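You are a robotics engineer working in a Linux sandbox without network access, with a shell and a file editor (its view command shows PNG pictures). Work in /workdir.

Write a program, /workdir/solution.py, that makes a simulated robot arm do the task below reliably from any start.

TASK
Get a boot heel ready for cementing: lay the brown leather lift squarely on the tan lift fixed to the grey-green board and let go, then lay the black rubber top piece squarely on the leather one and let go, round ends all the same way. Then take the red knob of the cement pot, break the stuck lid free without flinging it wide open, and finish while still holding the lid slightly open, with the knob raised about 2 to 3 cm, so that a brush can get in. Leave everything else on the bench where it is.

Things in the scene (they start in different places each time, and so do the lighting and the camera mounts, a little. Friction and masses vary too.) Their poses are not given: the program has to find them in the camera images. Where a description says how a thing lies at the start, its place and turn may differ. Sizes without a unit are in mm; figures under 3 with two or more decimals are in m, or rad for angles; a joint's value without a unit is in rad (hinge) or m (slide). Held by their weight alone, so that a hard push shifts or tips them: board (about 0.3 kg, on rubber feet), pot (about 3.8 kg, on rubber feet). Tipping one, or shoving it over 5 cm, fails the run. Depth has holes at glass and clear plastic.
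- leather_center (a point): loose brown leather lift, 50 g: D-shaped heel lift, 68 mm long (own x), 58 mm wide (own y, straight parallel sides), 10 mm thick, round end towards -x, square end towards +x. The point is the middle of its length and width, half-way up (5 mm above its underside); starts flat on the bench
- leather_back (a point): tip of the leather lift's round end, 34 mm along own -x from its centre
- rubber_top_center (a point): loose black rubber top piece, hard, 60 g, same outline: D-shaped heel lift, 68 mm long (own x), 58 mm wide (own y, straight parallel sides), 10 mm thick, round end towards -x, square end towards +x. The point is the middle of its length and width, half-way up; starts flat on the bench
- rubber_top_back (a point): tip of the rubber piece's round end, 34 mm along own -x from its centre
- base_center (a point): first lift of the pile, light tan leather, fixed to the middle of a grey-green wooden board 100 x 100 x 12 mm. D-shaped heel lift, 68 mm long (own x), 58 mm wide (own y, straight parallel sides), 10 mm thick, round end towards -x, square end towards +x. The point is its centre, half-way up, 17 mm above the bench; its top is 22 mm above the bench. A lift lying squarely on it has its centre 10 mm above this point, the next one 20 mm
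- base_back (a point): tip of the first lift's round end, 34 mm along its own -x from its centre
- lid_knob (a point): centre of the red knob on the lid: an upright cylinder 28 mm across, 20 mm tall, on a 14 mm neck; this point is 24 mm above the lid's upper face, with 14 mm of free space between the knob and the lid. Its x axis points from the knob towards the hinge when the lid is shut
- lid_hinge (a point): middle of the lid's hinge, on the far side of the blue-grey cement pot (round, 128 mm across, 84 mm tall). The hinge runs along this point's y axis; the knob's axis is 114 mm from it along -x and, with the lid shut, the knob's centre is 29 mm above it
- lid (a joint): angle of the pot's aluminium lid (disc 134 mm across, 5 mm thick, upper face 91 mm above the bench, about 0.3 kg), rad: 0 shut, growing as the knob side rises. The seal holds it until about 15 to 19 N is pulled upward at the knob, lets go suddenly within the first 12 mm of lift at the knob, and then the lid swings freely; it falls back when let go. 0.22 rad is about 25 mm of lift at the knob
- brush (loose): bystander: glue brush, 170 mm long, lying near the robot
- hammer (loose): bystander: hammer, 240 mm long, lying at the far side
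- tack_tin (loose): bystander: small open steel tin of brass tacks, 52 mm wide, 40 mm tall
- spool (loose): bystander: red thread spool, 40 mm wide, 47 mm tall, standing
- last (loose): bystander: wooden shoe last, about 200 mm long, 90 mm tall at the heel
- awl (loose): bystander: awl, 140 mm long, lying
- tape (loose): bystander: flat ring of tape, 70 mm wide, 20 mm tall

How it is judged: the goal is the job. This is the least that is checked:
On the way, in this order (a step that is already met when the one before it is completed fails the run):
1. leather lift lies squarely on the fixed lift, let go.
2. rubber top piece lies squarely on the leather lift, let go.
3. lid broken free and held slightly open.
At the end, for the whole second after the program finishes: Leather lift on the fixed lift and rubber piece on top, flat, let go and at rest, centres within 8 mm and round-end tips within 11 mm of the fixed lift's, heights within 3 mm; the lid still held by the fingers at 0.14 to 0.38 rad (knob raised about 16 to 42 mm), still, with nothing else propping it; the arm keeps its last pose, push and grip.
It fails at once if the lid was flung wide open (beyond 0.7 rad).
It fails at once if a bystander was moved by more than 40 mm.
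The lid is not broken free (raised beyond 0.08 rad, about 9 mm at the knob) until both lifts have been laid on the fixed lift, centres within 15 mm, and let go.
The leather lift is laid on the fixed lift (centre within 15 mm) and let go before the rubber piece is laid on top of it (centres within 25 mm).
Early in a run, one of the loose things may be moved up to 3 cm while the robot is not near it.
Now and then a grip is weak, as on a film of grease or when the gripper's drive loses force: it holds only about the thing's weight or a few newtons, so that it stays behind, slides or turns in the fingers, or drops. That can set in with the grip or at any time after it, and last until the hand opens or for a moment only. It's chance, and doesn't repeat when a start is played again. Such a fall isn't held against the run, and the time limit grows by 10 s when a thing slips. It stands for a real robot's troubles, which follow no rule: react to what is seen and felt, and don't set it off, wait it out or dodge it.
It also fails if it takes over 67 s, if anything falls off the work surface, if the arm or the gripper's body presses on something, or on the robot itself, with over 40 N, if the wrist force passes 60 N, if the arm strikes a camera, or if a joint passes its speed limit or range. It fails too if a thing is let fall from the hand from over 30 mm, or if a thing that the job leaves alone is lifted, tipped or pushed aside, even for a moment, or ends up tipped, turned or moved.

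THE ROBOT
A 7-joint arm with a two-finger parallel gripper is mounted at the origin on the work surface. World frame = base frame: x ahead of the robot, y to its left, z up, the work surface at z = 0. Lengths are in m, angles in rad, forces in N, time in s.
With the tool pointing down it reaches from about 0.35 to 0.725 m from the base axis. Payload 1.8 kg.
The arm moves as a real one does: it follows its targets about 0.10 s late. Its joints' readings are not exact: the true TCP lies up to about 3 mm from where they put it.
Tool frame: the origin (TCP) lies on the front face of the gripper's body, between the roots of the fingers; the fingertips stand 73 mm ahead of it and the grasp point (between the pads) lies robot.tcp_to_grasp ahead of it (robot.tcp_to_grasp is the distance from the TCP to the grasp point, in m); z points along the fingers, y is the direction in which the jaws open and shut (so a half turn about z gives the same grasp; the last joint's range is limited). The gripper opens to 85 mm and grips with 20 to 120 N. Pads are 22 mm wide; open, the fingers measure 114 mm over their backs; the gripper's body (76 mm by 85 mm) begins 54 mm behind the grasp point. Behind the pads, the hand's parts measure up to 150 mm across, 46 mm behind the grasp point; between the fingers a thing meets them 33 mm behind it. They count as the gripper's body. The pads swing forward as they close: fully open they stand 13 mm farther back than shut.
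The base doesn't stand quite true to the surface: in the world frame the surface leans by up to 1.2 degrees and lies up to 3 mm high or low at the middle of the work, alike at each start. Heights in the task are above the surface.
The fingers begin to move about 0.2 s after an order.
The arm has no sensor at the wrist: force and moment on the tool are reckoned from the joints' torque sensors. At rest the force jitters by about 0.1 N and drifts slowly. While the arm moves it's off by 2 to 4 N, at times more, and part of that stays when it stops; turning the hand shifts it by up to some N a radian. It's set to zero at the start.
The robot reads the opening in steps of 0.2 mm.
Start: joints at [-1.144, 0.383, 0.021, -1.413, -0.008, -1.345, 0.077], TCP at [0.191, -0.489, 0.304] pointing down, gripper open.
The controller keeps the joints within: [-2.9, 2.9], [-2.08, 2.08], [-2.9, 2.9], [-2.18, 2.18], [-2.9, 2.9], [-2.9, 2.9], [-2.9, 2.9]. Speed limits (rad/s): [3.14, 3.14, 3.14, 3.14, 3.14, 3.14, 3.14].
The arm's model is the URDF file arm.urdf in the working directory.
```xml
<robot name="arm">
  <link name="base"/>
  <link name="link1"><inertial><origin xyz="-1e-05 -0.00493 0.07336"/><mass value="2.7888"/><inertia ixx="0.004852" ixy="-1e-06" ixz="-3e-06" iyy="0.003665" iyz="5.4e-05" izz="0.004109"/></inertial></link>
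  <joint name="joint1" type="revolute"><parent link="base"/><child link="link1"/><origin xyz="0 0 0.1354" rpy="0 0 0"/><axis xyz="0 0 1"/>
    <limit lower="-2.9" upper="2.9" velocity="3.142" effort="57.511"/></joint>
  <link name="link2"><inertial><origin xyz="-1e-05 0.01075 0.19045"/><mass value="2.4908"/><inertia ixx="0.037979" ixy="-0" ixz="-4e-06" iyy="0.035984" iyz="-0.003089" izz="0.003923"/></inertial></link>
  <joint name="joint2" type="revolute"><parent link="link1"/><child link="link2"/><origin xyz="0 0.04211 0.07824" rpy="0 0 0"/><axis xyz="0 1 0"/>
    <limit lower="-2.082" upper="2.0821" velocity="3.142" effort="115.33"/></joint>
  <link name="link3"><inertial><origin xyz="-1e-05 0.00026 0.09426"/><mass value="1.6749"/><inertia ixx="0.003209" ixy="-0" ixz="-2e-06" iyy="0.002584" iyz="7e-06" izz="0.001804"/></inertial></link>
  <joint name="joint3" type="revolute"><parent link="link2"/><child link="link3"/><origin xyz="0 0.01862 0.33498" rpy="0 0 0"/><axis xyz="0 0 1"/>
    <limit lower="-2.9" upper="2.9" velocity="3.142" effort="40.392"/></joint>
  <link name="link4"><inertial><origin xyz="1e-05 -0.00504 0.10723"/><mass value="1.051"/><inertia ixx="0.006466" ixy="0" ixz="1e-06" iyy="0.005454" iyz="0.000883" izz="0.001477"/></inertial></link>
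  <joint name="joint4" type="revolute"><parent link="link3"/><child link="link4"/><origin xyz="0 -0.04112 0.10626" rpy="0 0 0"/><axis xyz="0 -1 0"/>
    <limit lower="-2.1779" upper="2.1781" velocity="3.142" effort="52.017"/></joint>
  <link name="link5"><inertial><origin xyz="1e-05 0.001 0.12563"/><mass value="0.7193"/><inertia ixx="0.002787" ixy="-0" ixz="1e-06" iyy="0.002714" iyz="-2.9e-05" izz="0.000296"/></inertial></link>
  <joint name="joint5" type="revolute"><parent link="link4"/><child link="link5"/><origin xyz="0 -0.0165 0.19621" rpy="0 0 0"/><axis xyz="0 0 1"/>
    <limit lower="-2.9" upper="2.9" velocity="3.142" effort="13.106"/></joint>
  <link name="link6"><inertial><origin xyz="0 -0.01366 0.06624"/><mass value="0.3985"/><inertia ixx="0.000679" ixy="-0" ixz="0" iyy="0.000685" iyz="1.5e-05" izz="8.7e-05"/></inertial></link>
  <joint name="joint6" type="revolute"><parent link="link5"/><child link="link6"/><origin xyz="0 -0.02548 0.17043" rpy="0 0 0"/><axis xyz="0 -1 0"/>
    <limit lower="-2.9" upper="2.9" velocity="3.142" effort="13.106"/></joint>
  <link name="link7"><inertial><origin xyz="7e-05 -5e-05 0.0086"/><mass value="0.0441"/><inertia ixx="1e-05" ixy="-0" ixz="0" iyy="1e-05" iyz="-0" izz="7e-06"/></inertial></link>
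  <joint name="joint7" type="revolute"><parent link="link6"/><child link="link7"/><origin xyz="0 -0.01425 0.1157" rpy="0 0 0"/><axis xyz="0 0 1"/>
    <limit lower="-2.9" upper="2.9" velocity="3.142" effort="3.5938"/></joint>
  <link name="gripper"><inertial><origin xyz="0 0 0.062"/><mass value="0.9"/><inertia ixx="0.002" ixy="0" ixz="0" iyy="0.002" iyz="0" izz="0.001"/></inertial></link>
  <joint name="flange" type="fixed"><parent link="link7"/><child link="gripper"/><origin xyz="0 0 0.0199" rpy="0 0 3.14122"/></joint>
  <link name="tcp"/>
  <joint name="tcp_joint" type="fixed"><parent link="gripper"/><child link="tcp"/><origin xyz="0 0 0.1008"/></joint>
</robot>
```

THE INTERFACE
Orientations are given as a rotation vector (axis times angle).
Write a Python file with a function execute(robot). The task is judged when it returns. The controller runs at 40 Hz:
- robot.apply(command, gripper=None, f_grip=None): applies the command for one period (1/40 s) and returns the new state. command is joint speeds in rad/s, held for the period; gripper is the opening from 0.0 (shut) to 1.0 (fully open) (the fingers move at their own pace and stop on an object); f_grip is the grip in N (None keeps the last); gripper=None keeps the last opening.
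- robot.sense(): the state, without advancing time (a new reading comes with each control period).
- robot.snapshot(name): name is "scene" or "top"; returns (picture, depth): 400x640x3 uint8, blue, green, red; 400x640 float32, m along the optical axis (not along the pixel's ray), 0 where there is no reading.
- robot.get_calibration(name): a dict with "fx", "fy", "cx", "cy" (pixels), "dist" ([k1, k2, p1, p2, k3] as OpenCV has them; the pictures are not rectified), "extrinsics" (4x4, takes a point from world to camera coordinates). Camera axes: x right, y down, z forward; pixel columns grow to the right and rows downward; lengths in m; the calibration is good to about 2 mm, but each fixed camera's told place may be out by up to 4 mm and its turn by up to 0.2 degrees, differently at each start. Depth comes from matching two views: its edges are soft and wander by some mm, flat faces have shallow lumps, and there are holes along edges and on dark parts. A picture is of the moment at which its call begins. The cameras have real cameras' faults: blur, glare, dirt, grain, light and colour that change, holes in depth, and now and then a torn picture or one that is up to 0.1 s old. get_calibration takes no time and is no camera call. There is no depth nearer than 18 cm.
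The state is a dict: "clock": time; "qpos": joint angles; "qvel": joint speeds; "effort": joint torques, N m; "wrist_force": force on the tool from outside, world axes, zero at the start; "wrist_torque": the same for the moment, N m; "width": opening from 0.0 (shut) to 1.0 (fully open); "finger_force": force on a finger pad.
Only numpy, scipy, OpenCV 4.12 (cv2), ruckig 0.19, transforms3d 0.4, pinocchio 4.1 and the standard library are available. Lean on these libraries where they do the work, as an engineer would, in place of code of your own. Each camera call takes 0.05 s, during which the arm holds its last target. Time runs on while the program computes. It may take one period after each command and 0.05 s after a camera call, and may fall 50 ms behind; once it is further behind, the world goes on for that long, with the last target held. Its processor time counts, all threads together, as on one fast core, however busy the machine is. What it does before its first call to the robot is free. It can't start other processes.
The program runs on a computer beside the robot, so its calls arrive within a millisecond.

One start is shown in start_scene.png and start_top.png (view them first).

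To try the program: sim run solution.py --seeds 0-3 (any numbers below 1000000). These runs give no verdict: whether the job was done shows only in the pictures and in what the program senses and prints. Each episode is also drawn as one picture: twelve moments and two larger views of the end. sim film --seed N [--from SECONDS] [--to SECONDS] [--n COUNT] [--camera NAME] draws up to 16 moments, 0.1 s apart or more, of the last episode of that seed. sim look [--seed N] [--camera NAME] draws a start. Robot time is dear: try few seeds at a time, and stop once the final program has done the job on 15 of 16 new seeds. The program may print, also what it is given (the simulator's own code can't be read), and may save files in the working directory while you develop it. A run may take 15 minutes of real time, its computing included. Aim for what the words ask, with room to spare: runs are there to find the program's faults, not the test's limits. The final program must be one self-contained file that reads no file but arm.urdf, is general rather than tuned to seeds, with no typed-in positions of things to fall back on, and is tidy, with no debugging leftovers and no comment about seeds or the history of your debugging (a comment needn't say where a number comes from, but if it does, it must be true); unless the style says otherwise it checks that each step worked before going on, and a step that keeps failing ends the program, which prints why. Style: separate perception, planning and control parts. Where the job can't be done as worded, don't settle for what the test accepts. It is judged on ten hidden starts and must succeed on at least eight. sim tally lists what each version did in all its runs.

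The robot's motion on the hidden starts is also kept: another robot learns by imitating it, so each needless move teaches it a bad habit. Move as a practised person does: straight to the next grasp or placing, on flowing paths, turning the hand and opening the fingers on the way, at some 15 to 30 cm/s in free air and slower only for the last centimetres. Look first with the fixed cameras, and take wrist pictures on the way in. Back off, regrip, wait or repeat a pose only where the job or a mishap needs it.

View /workdir/start_scene.png

View /workdir/start_top.png

```bash
cd /workdir; ls -la; cat arm.urdf | head -60; sim --help; nproc; python3 -V
```

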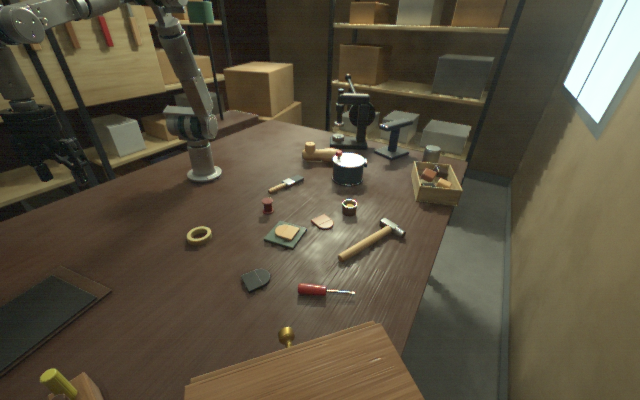

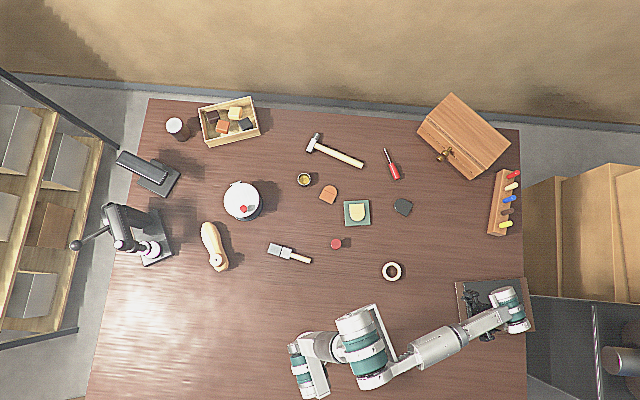

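```text
total 876
drwxr-xr-x  3 agent agent   4096 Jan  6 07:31 .
drwxr-xr-x 23 root  root    4096 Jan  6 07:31 ..
-rw-r--r--  1 agent agent   3451 Jan  1  1970 arm.urdf
drwxr-xr-x  2 agent agent   4096 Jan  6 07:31 pics
-rw-r--r--  1 agent agent 366843 Jan  1  1970 start_scene.png
-rw-r--r--  1 agent agent 511871 Jan  1  1970 start_top.png
<robot name="arm">
  <link name="base"/>
  <link name="link1"><inertial><origin xyz="-1e-05 -0.00493 0.07336"/><mass value="2.7888"/><inertia ixx="0.004852" ixy="-1e-06" ixz="-3e-06" iyy="0.003665" iyz="5.4e-05" izz="0.004109"/></inertial></link>
  <joint name="joint1" type="revolute"><parent link="base"/><child link="link1"/><origin xyz="0 0 0.1354" rpy="0 0 0"/><axis xyz="0 0 1"/>
    <limit lower="-2.9" upper="2.9" velocity="3.142" effort="57.511"/></joint>
  <link name="link2"><inertial><origin xyz="-1e-05 0.01075 0.19045"/><mass value="2.4908"/><inertia ixx="0.037979" ixy="-0" ixz="-4e-06" iyy="0.035984" iyz="-0.003089" izz="0.003923"/></inertial></link>
  <joint name="joint2" type="revolute"><parent link="link1"/><child link="link2"/><origin xyz="0 0.04211 0.07824" rpy="0 0 0"/><axis xyz="0 1 0"/>
    <limit lower="-2.082" upper="2.0821" velocity="3.142" effort="115.33"/></joint>
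  <link name="link3"><inertial><origin xyz="-1e-05 0.00026 0.09426"/><mass value="1.6749"/><inertia ixx="0.003209" ixy="-0" ixz="-2e-06" iyy="0.002584" iyz="7e-06" izz="0.001804"/></inertial></link>
  <joint name="joint3" type="revolute"><parent link="link2"/><child link="link3"/><origin xyz="0 0.01862 0.33498" rpy="0 0 0"/><axis xyz="0 0 1"/>
    <limit lower="-2.9" upper="2.9" velocity="3.142" effort="40.392"/></joint>
  <link name="link4"><inertial><origin xyz="1e-05 -0.00504 0.10723"/><mass value="1.051"/><inertia ixx="0.006466" ixy="0" ixz="1e-06" iyy="0.005454" iyz="0.000883" izz="0.001477"/></inertial></link>
  <joint name="joint4" type="revolute"><parent link="link3"/><child link="link4"/><origin xyz="0 -0.04112 0.10626" rpy="0 0 0"/><axis xyz="0 -1 0"/>
    <limit lower="-2.1779" upper="2.1781" velocity="3.142" effort="52.017"/></joint>
  <link name="link5"><inertial><origin xyz="1e-05 0.001 0.12563"/><mass value="0.7193"/><inertia ixx="0.002787" ixy="-0" ixz="1e-06" iyy="0.002714" iyz="-2.9e-05" izz="0.000296"/></inertial></link>
  <joint name="joint5" type="revolute"><parent link="link4"/><child link="link5"/><origin xyz="0 -0.0165 0.19621" rpy="0 0 0"/><axis xyz="0 0 1"/>
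    <limit lower="-2.9" upper="2.9" velocity="3.142" effort="13.106"/></joint>
  <link name="link6"><inertial><origin xyz="0 -0.01366 0.06624"/><mass value="0.3985"/><inertia ixx="0.000679" ixy="-0" ixz="0" iyy="0.000685" iyz="1.5e-05" izz="8.7e-05"/></inertial></link>
  <joint name="joint6" type="revolute"><parent link="link5"/><child link="link6"/><origin xyz="0 -0.02548 0.17043" rpy="0 0 0"/><axis xyz="0 -1 0"/>
    <limit lower="-2.9" upper="2.9" velocity="3.142" effort="13.106"/></joint>
  <link name="link7"><inertial><origin xyz="7e-05 -5e-05 0.0086"/><mass value="0.0441"/><inertia ixx="1e-05" ixy="-0" ixz="0" iyy="1e-05" iyz="-0" izz="7e-06"/></inertial></link>
  <joint name="joint7" type="revolute"><parent link="link6"/><child link="link7"/><origin xyz="0 -0.01425 0.1157" rpy="0 0 0"/><axis xyz="0 0 1"/>
    <limit lower="-2.9" upper="2.9" velocity="3.142" effort="3.5938"/></joint>
  <link name="gripper"><inertial><origin xyz="0 0 0.062"/><mass value="0.9"/><inertia ixx="0.002" ixy="0" ixz="0" iyy="0.002" iyz="0" izz="0.001"/></inertial></link>
  <joint name="flange" type="fixed"><parent link="link7"/><child link="gripper"/><origin xyz="0 0 0.0199" rpy="0 0 3.14122"/></joint>
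  <link name="tcp"/>
  <joint name="tcp_joint" type="fixed"><parent link="gripper"/><child link="tcp"/><origin xyz="0 0 0.1008"/></joint>
</robot>usage: sim [-h] {run,look,film,tally} ...

positional arguments:
  {run,look,film,tally}

options:
  -h, --help            show this help message and exit
4
Python 3.13.15
```

```bash
cd /workdir; for c in run look film tally; do sim $c --help; done; ls -la pics; sim tally; python3 -c "import matplotlib; print(matplotlib.__version__)"; pip list 2>/dev/null
```

```text
usage: sim run [-h] [--seeds SEEDS] [--film] program

positional arguments:
  program

options:
  -h, --help     show this help message and exit
  --seeds SEEDS
  --film
usage: sim look [-h] [--seed SEED] [--camera CAMERA]

options:
  -h, --help       show this help message and exit
  --seed SEED
  --camera CAMERA
usage: sim film [-h] [--seed SEED] [--from START] [--to STOP] [--n N]
                [--camera CAMERA]

options:
  -h, --help       show this help message and exit
  --seed SEED
  --from START
  --to STOP
  --n N
  --camera CAMERA
usage: sim tally [-h] [program]

positional arguments:
  program

options:
  -h, --help  show this help message and exit
total 8
drwxr-xr-x 2 agent agent 4096 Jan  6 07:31 .
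drwxr-xr-x 3 agent agent 4096 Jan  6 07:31 ..
no runs yet
Traceback (most recent call last):
  File "<string>", line 1, in <module>
    import matplotlib; print(matplotlib.__version__)
    ^^^^^^^^^^^^^^^^^
ModuleNotFoundError: No module named 'matplotlib'
```

```bash
cd /workdir; mkdir -p data dev; cat > dev/collect.py <<'E'
import numpy as np, pickle, time, os, glob
def execute(robot):
    out={'cal':{n:robot.get_calibration(n) for n in ('scene','top')},'s':robot.sense(),'g':robot.tcp_to_grasp,'top':[],'scene':[]}
    for i in range(5):
        for n in ('top','scene'):
            out[n].append(robot.snapshot(n))
    print(robot.sense(), robot.tcp_to_grasp, [a for a in dir(robot) if not a.startswith('_')])
    print(out['cal'])
    k=len(glob.glob('/workdir/data/s*.pkl'))
    pickle.dump(out,open('/workdir/data/s%02d_%d.pkl'%(k,os.getpid()),'wb'))
E
time sim run dev/collect.py --seeds 0-1; ls data pics
```

```text
seed 0: ran (1.8 s)
  peaks (forces smoothed over 0.04 s; joint_speed as a share of its limit): {'wrist_N': 0.82, 'joint_speed': 0.03}
  printed:
    {'clock': 0.5, 'qpos': array([-1.1462797 ,  0.38332871,  0.02560103, -1.41337356, -0.00163593,
           -1.34478958,  0.07663741]), 'qvel': array([-2.54556139e-03, -1.27622210e-03, -3.33711525e-03,  3.65130629e-03,
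           -4.71252304e-02,  1.05194301e-03, -3.86106534e-05]), 'effort': array([ 9.22526330e-01, -2.32553582e+01, -1.20227946e-01,  1.09325143e+01,
            1.43413161e-02, -2.90592471e-01, -6.74447026e-02]), 'wrist_force': array([-0.39989816, -1.0217115 , -1.67410644]), 'wrist_torque': array([-0.21010723,  0.17759967, -0.0658998 ]), 'finger_force': 0.0, 'width': 1.0011475409836064} 0.0539 ['Unreachable', 'apply', 'get_calibration', 'sense', 'snapshot', 'tcp_to_grasp']
    {'scene': {'fx': 275.22222222222223, 'fy': 275.22222222222223, 'cx': 319.5, 'cy': 199.5, 'dist': array([-0.0033,  0.0014,  0.    ,  0.    ,  0.    ]), 'extrinsics': array([[ 0.86773296,  0.49681797, -0.01454014, -0.48784823],
           [ 0.26409183, -0.4856459 , -0.83330881, -0.07786975],
           [-0.42106415,  0.71924959, -0.55261652,  1.18789539],
           [ 0.        ,  0.        ,  0.        ,  1.        ]])}, 'top': {'fx': 366.35, 'fy': 366.46, 'cx': 321.98, 'cy': 193.03, 'dist': array([-0.0326 ,  0.03686, -0.00016, -0.00024, -0.01284]), 'extrinsics': array([[-0.01992562, -0.99976047,  0.00905432, -0.00309072],
           [-0.97623649,  0.01750058, -0.21600011,  0.58030061],
           [ 0.21578991, -0.01314309, -0.97635136,  1.32262441],
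           [ 0.        ,  0.        ,  0.        ,  1.        ]])}}
seed 1: ran (1.8 s)
  peaks (forces smoothed over 0.04 s; joint_speed as a share of its limit): {'wrist_N': 0.82, 'joint_speed': 0.03}
  printed:
    {'clock': 0.5, 'qpos': array([-1.14627349,  0.38332774,  0.025597  , -1.41337189, -0.00163637,
           -1.34479319,  0.07663421]), 'qvel': array([-0.00301115, -0.00126762, -0.00435488,  0.00382876, -0.04630581,
            0.00035109,  0.0002442 ]), 'effort': array([-1.66432977e-01, -2.19463408e+01, -8.68152644e-01,  1.10066222e+01,
           -4.88647703e-01,  2.09224066e-01,  6.46403661e-03]), 'wrist_force': array([0.45311409, 2.32145531, 0.26129952]), 'wrist_torque': array([ 0.04980396, -0.02931567,  0.01161077]), 'finger_force': 0.0, 'width': 1.0011475409836064} 0.0539 ['Unreachable', 'apply', 'get_calibration', 'sense', 'snapshot', 'tcp_to_grasp']
    {'scene': {'fx': 275.22222222222223, 'fy': 275.22222222222223, 'cx': 319.5, 'cy': 199.5, 'dist': array([-0.0033,  0.0014,  0.    ,  0.    ,  0.    ]), 'extrinsics': array([[ 0.87350032,  0.48675357, -0.00825559, -0.49421525],
           [ 0.24266538, -0.45004937, -0.85940042, -0.06084506],
           [-0.42203165,  0.74868319, -0.5112365 ,  1.1826285 ],
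           [ 0.        ,  0.        ,  0.        ,  1.        ]])}, 'top': {'fx': 366.35, 'fy': 366.46, 'cx': 321.98, 'cy': 193.03, 'dist': array([-0.0326 ,  0.03686, -0.00016, -0.00024, -0.01284]), 'extrinsics': array([[-0.03568231, -0.99935943,  0.00273954,  0.01975359],
           [-0.97443719,  0.03418377, -0.22204421,  0.57859881],
           [ 0.22180833, -0.01059256, -0.97503275,  1.34458202],
           [ 0.        ,  0.        ,  0.        ,  1.        ]])}}
2 run
data:
s00_944.pkl
s01_943.pkl

pics:

real	0m7.274s
user	0m0.028s
sys	0m0.005s
```

```bash
cd /workdir; sim run dev/collect.py --seeds 2-11 | grep -E "^seed"; ls data pics; cat > dev/v.py <<'E'
import pickle,glob,cv2,numpy as np
fs=sorted(glob.glob('data/s*.pkl'))
rows=[]
for f in fs:
    d=pickle.load(open(f,'rb'))
    rows.append(cv2.resize(d['top'][0][0][90:330,160:480],None,fx=1.5,fy=1.5,interpolation=cv2.INTER_CUBIC))
cv2.imwrite('dev/a.png',np.vstack([np.hstack(rows[i:i+3]) for i in range(0,12,3)]))
E
python3 dev/v.py
```

View /workdir/dev/a.png

```text
seed 2: ran (1.8 s)
seed 3: ran (1.8 s)
seed 4: ran (1.8 s)
seed 5: ran (1.8 s)
seed 6: ran (1.8 s)
seed 7: ran (1.8 s)
seed 8: ran (1.8 s)
seed 9: ran (1.8 s)
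seed 10: ran (1.8 s)
seed 11: ran (1.8 s)
data:
s00_944.pkl
s01_943.pkl
s02_2038.pkl
s03_2037.pkl
s04_2040.pkl
s05_2039.pkl
s06_4179.pkl
s07_4183.pkl
s08_4177.pkl
s08_4186.pkl
s10_6320.pkl
s11_6317.pkl

pics:
```

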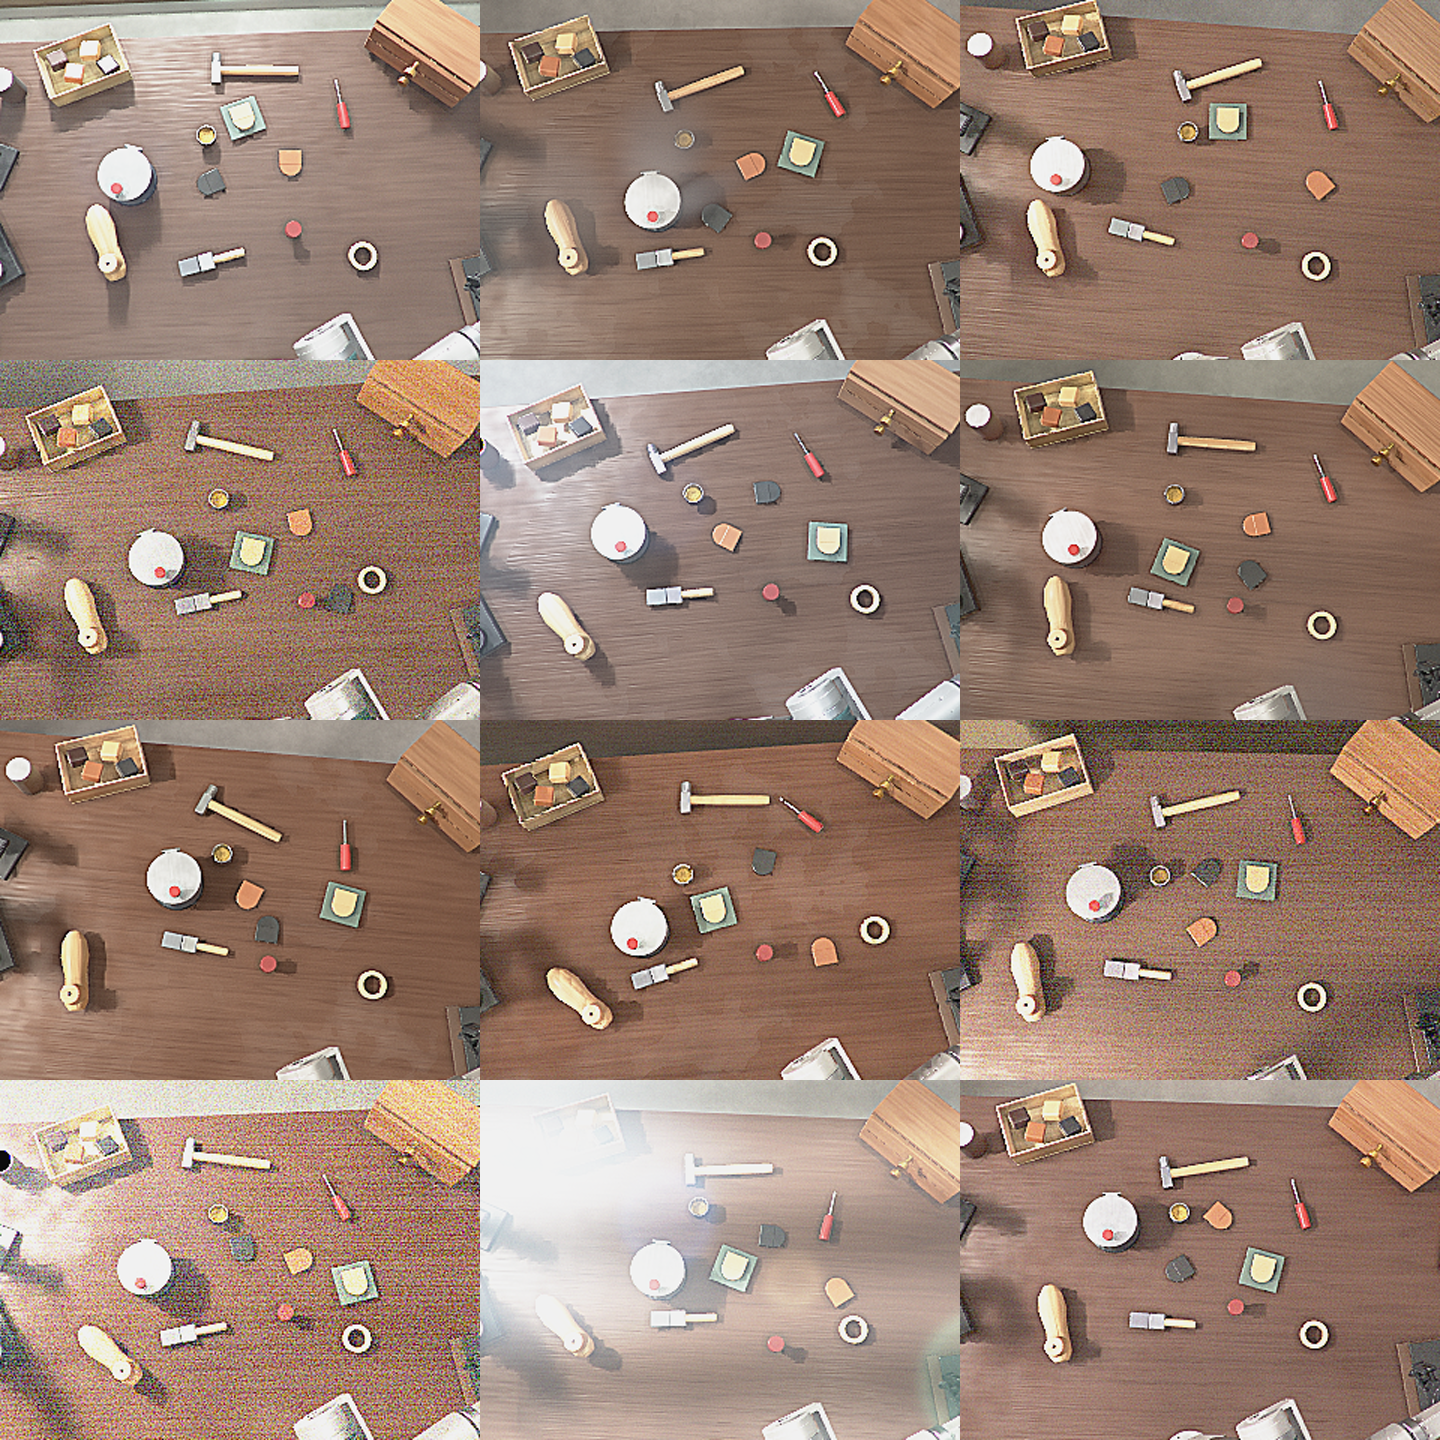

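```bash
cd /workdir; cat > dev/v2.py <<'E'
import pickle,glob,cv2,numpy as np,sys
fs=sorted(glob.glob('data/s*.pkl'))
def K(c): return np.array([[c['fx'],0,c['cx']],[0,c['fy'],c['cy']],[0,0,1]])
def proj(c,P):
    E=c['extrinsics'];p=P@E[:3,:3].T+E[:3,3]
    return cv2.projectPoints(p.reshape(-1,3),np.zeros(3),np.zeros(3),K(c),c['dist'])[0].reshape(*P.shape[:-1],2).astype(np.float32)
def cloud(c,d):
    v,u=np.mgrid[:400,:640]
    r=cv2.undistortPoints(np.stack([u,v],-1).reshape(-1,1,2).astype(float),K(c),c['dist']).reshape(400,640,2)
    p=np.concatenate([r,np.ones((400,640,1))],-1)*d[...,None]
    E=c['extrinsics'];return (p-E[:3,3])@E[:3,:3]
if __name__=='__main__':
  rows=[]
  for i in map(int,sys.argv[1:]):
    d=pickle.load(open(fs[i],'rb'))
    X,Y=np.meshgrid(np.arange(.78,.28,-.002),np.arange(.42,-.38,-.002),indexing='ij')
    P=np.stack([X,Y,0*X+.01],-1);row=[]
    for n in('top','scene'):
        c=d['cal'][n];uv=proj(c,P)
        im=np.mean([a for a,b in d[n]],0).astype(np.uint8)
        D=np.array([b for a,b in d[n]]);cnt=(D>0).sum(0);D=D.sum(0)/np.maximum(cnt,1)
        z=cloud(c,D)[...,2].astype(np.float32)
        print(i,n,'single-frame sd',np.median(np.abs(d[n][0][1]-d[n][1][1])[150:250,250:400]), 'cam',-c['extrinsics'][:3,:3].T@c['extrinsics'][:3,3])
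        zi=cv2.applyColorMap(np.clip((z+.015)/.05*255,0,255).astype(np.uint8),cv2.COLORMAP_TURBO);zi[cnt==0]=0
        row+=[cv2.remap(im,uv,None,cv2.INTER_CUBIC),cv2.remap(zi,uv,None,cv2.INTER_NEAREST)]
    rows.append(np.hstack(row))
  cv2.imwrite('dev/a.png',np.vstack(rows))
E
python3 dev/v2.py 0 1 3 8 9 10
```

View /workdir/dev/a.png

```text
0 top single-frame sd 0.004054904 cam [0.26627356 0.01420481 1.4394319 ]
0 scene single-frame sd 0.003982395 cam [ 0.94556882 -0.67223633  0.54823255]
1 top single-frame sd 0.004017055 cam [0.28104004 0.0041378  1.41671912]
1 scene single-frame sd 0.0036529899 cam [ 0.94406691 -0.64983863  0.58446768]
3 top single-frame sd 0.0040997267 cam [0.27598391 0.03214869 1.44219596]
3 scene single-frame sd 0.0037675202 cam [ 0.96387082 -0.64542942  0.57193752]
8 top single-frame sd 0.004022062 cam [3.03147745e-01 1.17676872e-04 1.43147984e+00]
8 scene single-frame sd 0.0039852858 cam [ 0.94517492 -0.65740008  0.57736229]
9 top single-frame sd 0.004026532 cam [0.27437782 0.01308601 1.44305574]
9 scene single-frame sd 0.0041412413 cam [ 0.95252628 -0.64418708  0.55796883]
10 top single-frame sd 0.004305005 cam [0.27340155 0.00686247 1.449166  ]
10 scene single-frame sd 0.0037660897 cam [ 0.9390097  -0.6341037   0.57091033]
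```

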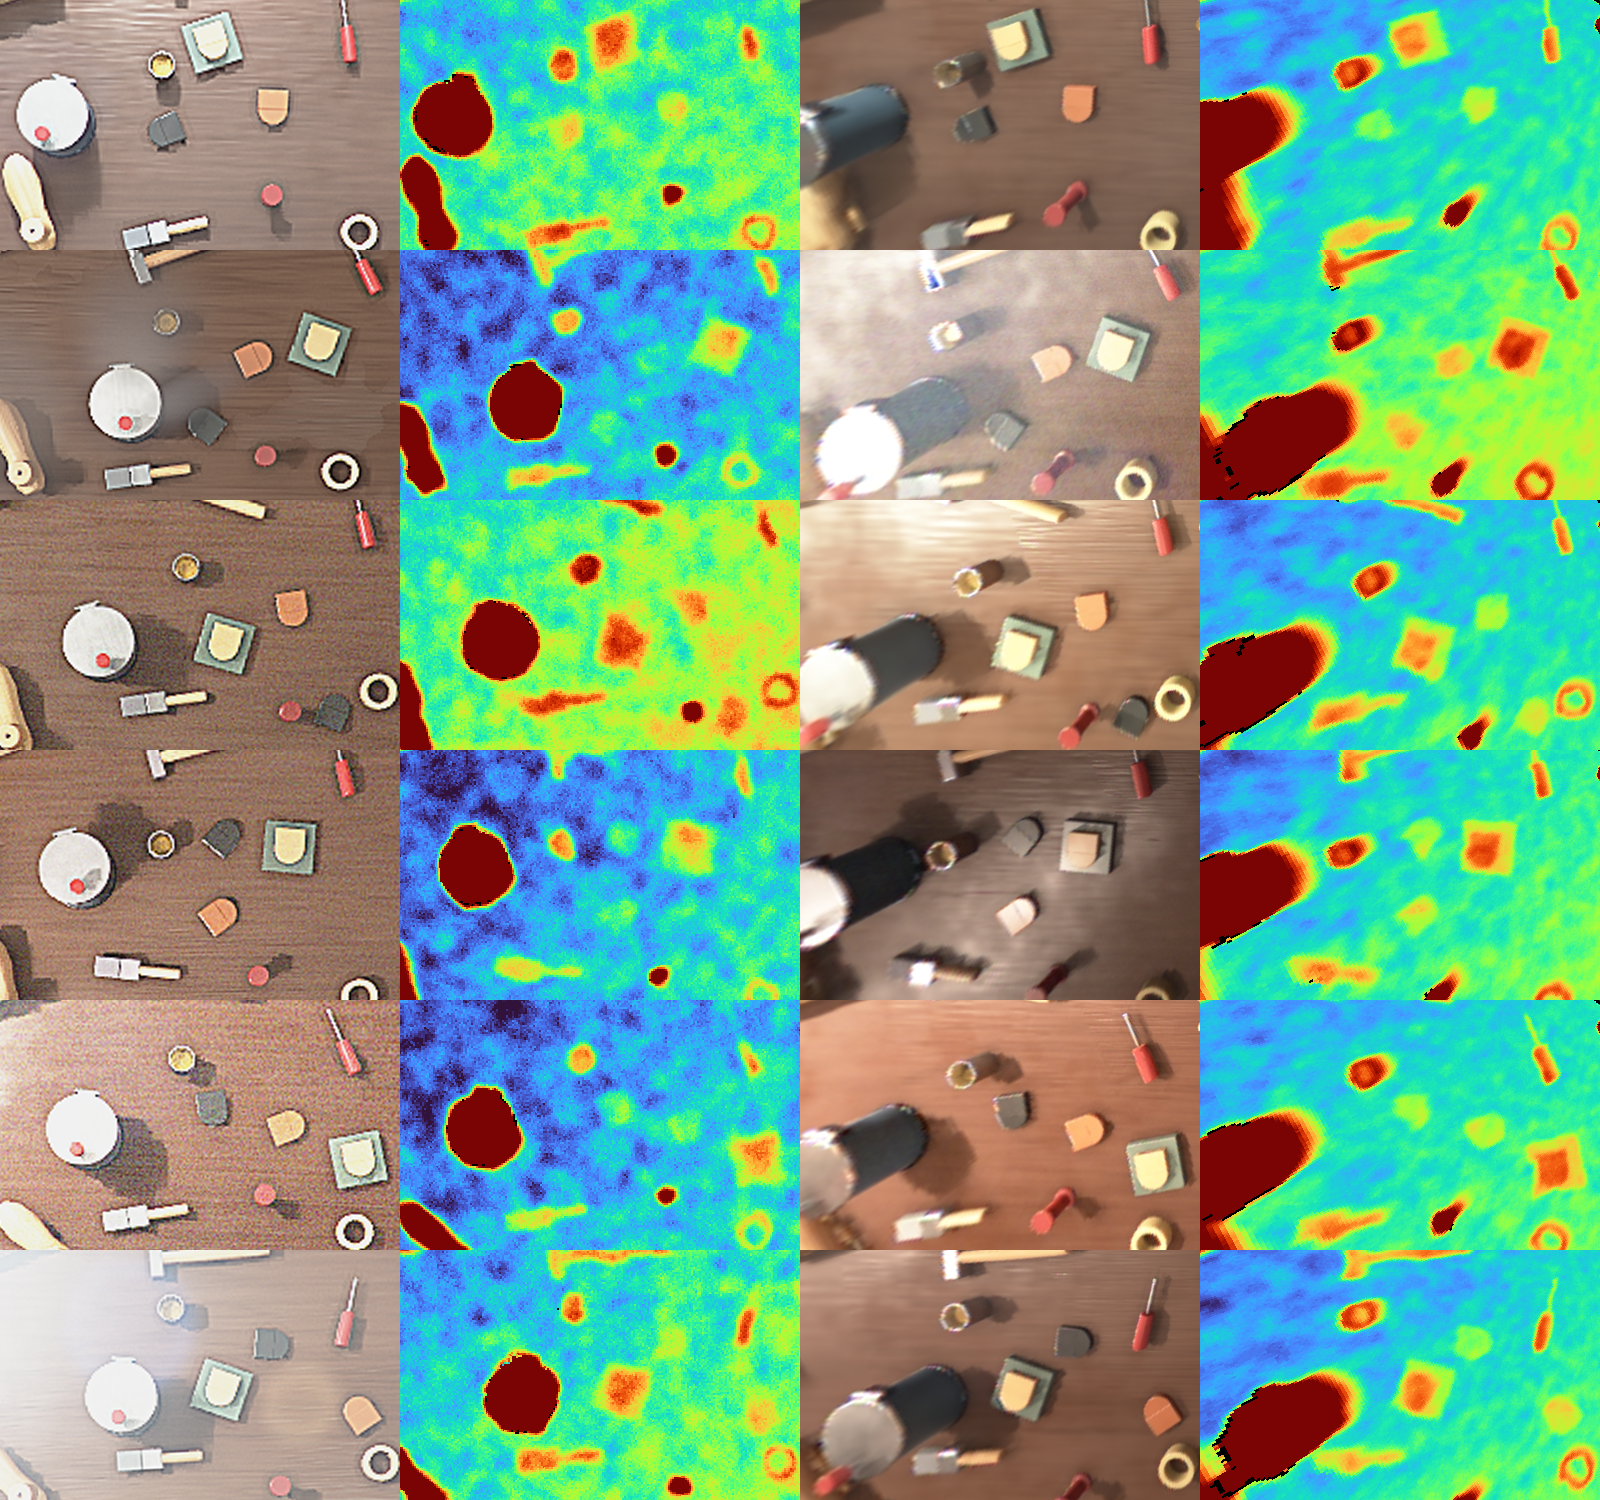

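```bash
cd /workdir; cat > dev/v3.py <<'E'
import sys; sys.path.insert(0,'dev')
from v2 import *
rows=[]
for i in map(int,sys.argv[1:]):
    d=pickle.load(open(fs[i],'rb'));row=[]
    for n,(a,b,c,e) in(('top',(150,255,225,425)),('scene',(150,290,200,400))):
        im=np.mean([a for a,b in d[n]],0).astype(np.uint8)
        if n=='top': im=im[135:260,220:420]
        else: im=im[160:285,200:400]
        row.append(cv2.resize(im,None,fx=4,fy=4,interpolation=cv2.INTER_NEAREST))
    rows.append(np.hstack(row))
cv2.imwrite('dev/a.png',np.vstack(rows))
E
python3 dev/v3.py 1 6 8; python3 - <<'E'
import sys; sys.path.insert(0,'dev')
from v2 import *
for f in fs:
    d=pickle.load(open(f,'rb'));o=[]
    for n in('top','scene'):
        D=np.array([b for a,b in d[n]]);cnt=(D>0).sum(0);D=D.sum(0)/np.maximum(cnt,1)
        P=cloud(d['cal'][n],D)[cnt>3];P=P[(P[:,0]>.2)&(P[:,0]<.8)&(abs(P[:,1])<.45)&(abs(P[:,2])<.03)]
        A=np.c_[P[:,0]-.55,P[:,1],np.ones(len(P))];m=np.ones(len(P),bool)
        for t in(.01,.006,.005,.005,.005):
            c=np.linalg.lstsq(A[m],P[m,2],rcond=None)[0];m=abs(A@c-P[:,2])<t
        I=np.array([a for a,b in d[n]]).astype(float)[:,150:250,250:400]
        o+=[np.round(c*1000,1),round(I.std(0).mean(),1),np.round(I.mean((1,2,3)))]
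    print(*o)
E
```

View /workdir/dev/a.png

```text
[-12.5  -7.    3.5] 4.0 [150. 159. 150. 152. 150.] [-10.5  -8.2  -0.3] 2.1 [108. 108. 108. 108. 108.]
[-11.7  -8.6  -4.3] 3.1 [117. 114. 111. 117. 117.] [-14.6  -8.1   6.2] 11.2 [183. 184. 183. 183. 183.]
[-11.2 -11.9  -3.2] 5.4 [119. 119. 119. 119. 119.] [-10.8 -12.   -3.6] 2.2 [167. 168. 168. 168. 167.]
[ -9.2 -11.2   8.2] 20.2 [131. 119. 116. 119. 116.] [-11.5  -6.4  -0.6] 1.9 [162. 162. 162. 162. 162.]
[-11.8 -10.3   2.8] 4.9 [136. 126. 139. 136. 138.] [-13.3 -12.    0.5] 8.0 [110. 110. 109. 110. 110.]
[-13.4 -12.3  -5.9] 8.7 [110. 109.  90. 108. 110.] [-12.5  -9.1   3.5] 4.9 [149. 149. 149. 149. 149.]
[ -9.9 -13.1   1.6] 3.6 [115. 115. 120. 115. 111.] [-14.8 -10.1   1.8] 0.7 [115. 115. 115. 115. 115.]
[-12.4 -10.4  -3.7] 6.5 [120. 121. 122. 122. 121.] [-10.2 -13.6  -0. ] 0.2 [197. 197. 197. 197. 197.]
[-10.  -14.2  -3.9] 19.8 [122. 122. 120. 130. 119.] [-10.4 -11.7   1.2] 1.7 [110. 110. 109. 110. 109.]
[-11.  -11.6  -4.1] 29.9 [151. 158. 157. 157. 162.] [-11.4  -7.2   1.1] 1.7 [139. 139. 139. 139. 139.]
[-14.4 -11.8   2.7] 16.0 [188. 196. 195. 183. 180.] [-13.3 -11.1  -0.5] 0.4 [108. 107. 107. 108. 108.]
[-11.4  -8.6   1.3] 6.5 [126. 118. 115. 121. 121.] [-9.2 -9.3  1.1] 0.8 [167. 167. 167. 167. 167.]
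```

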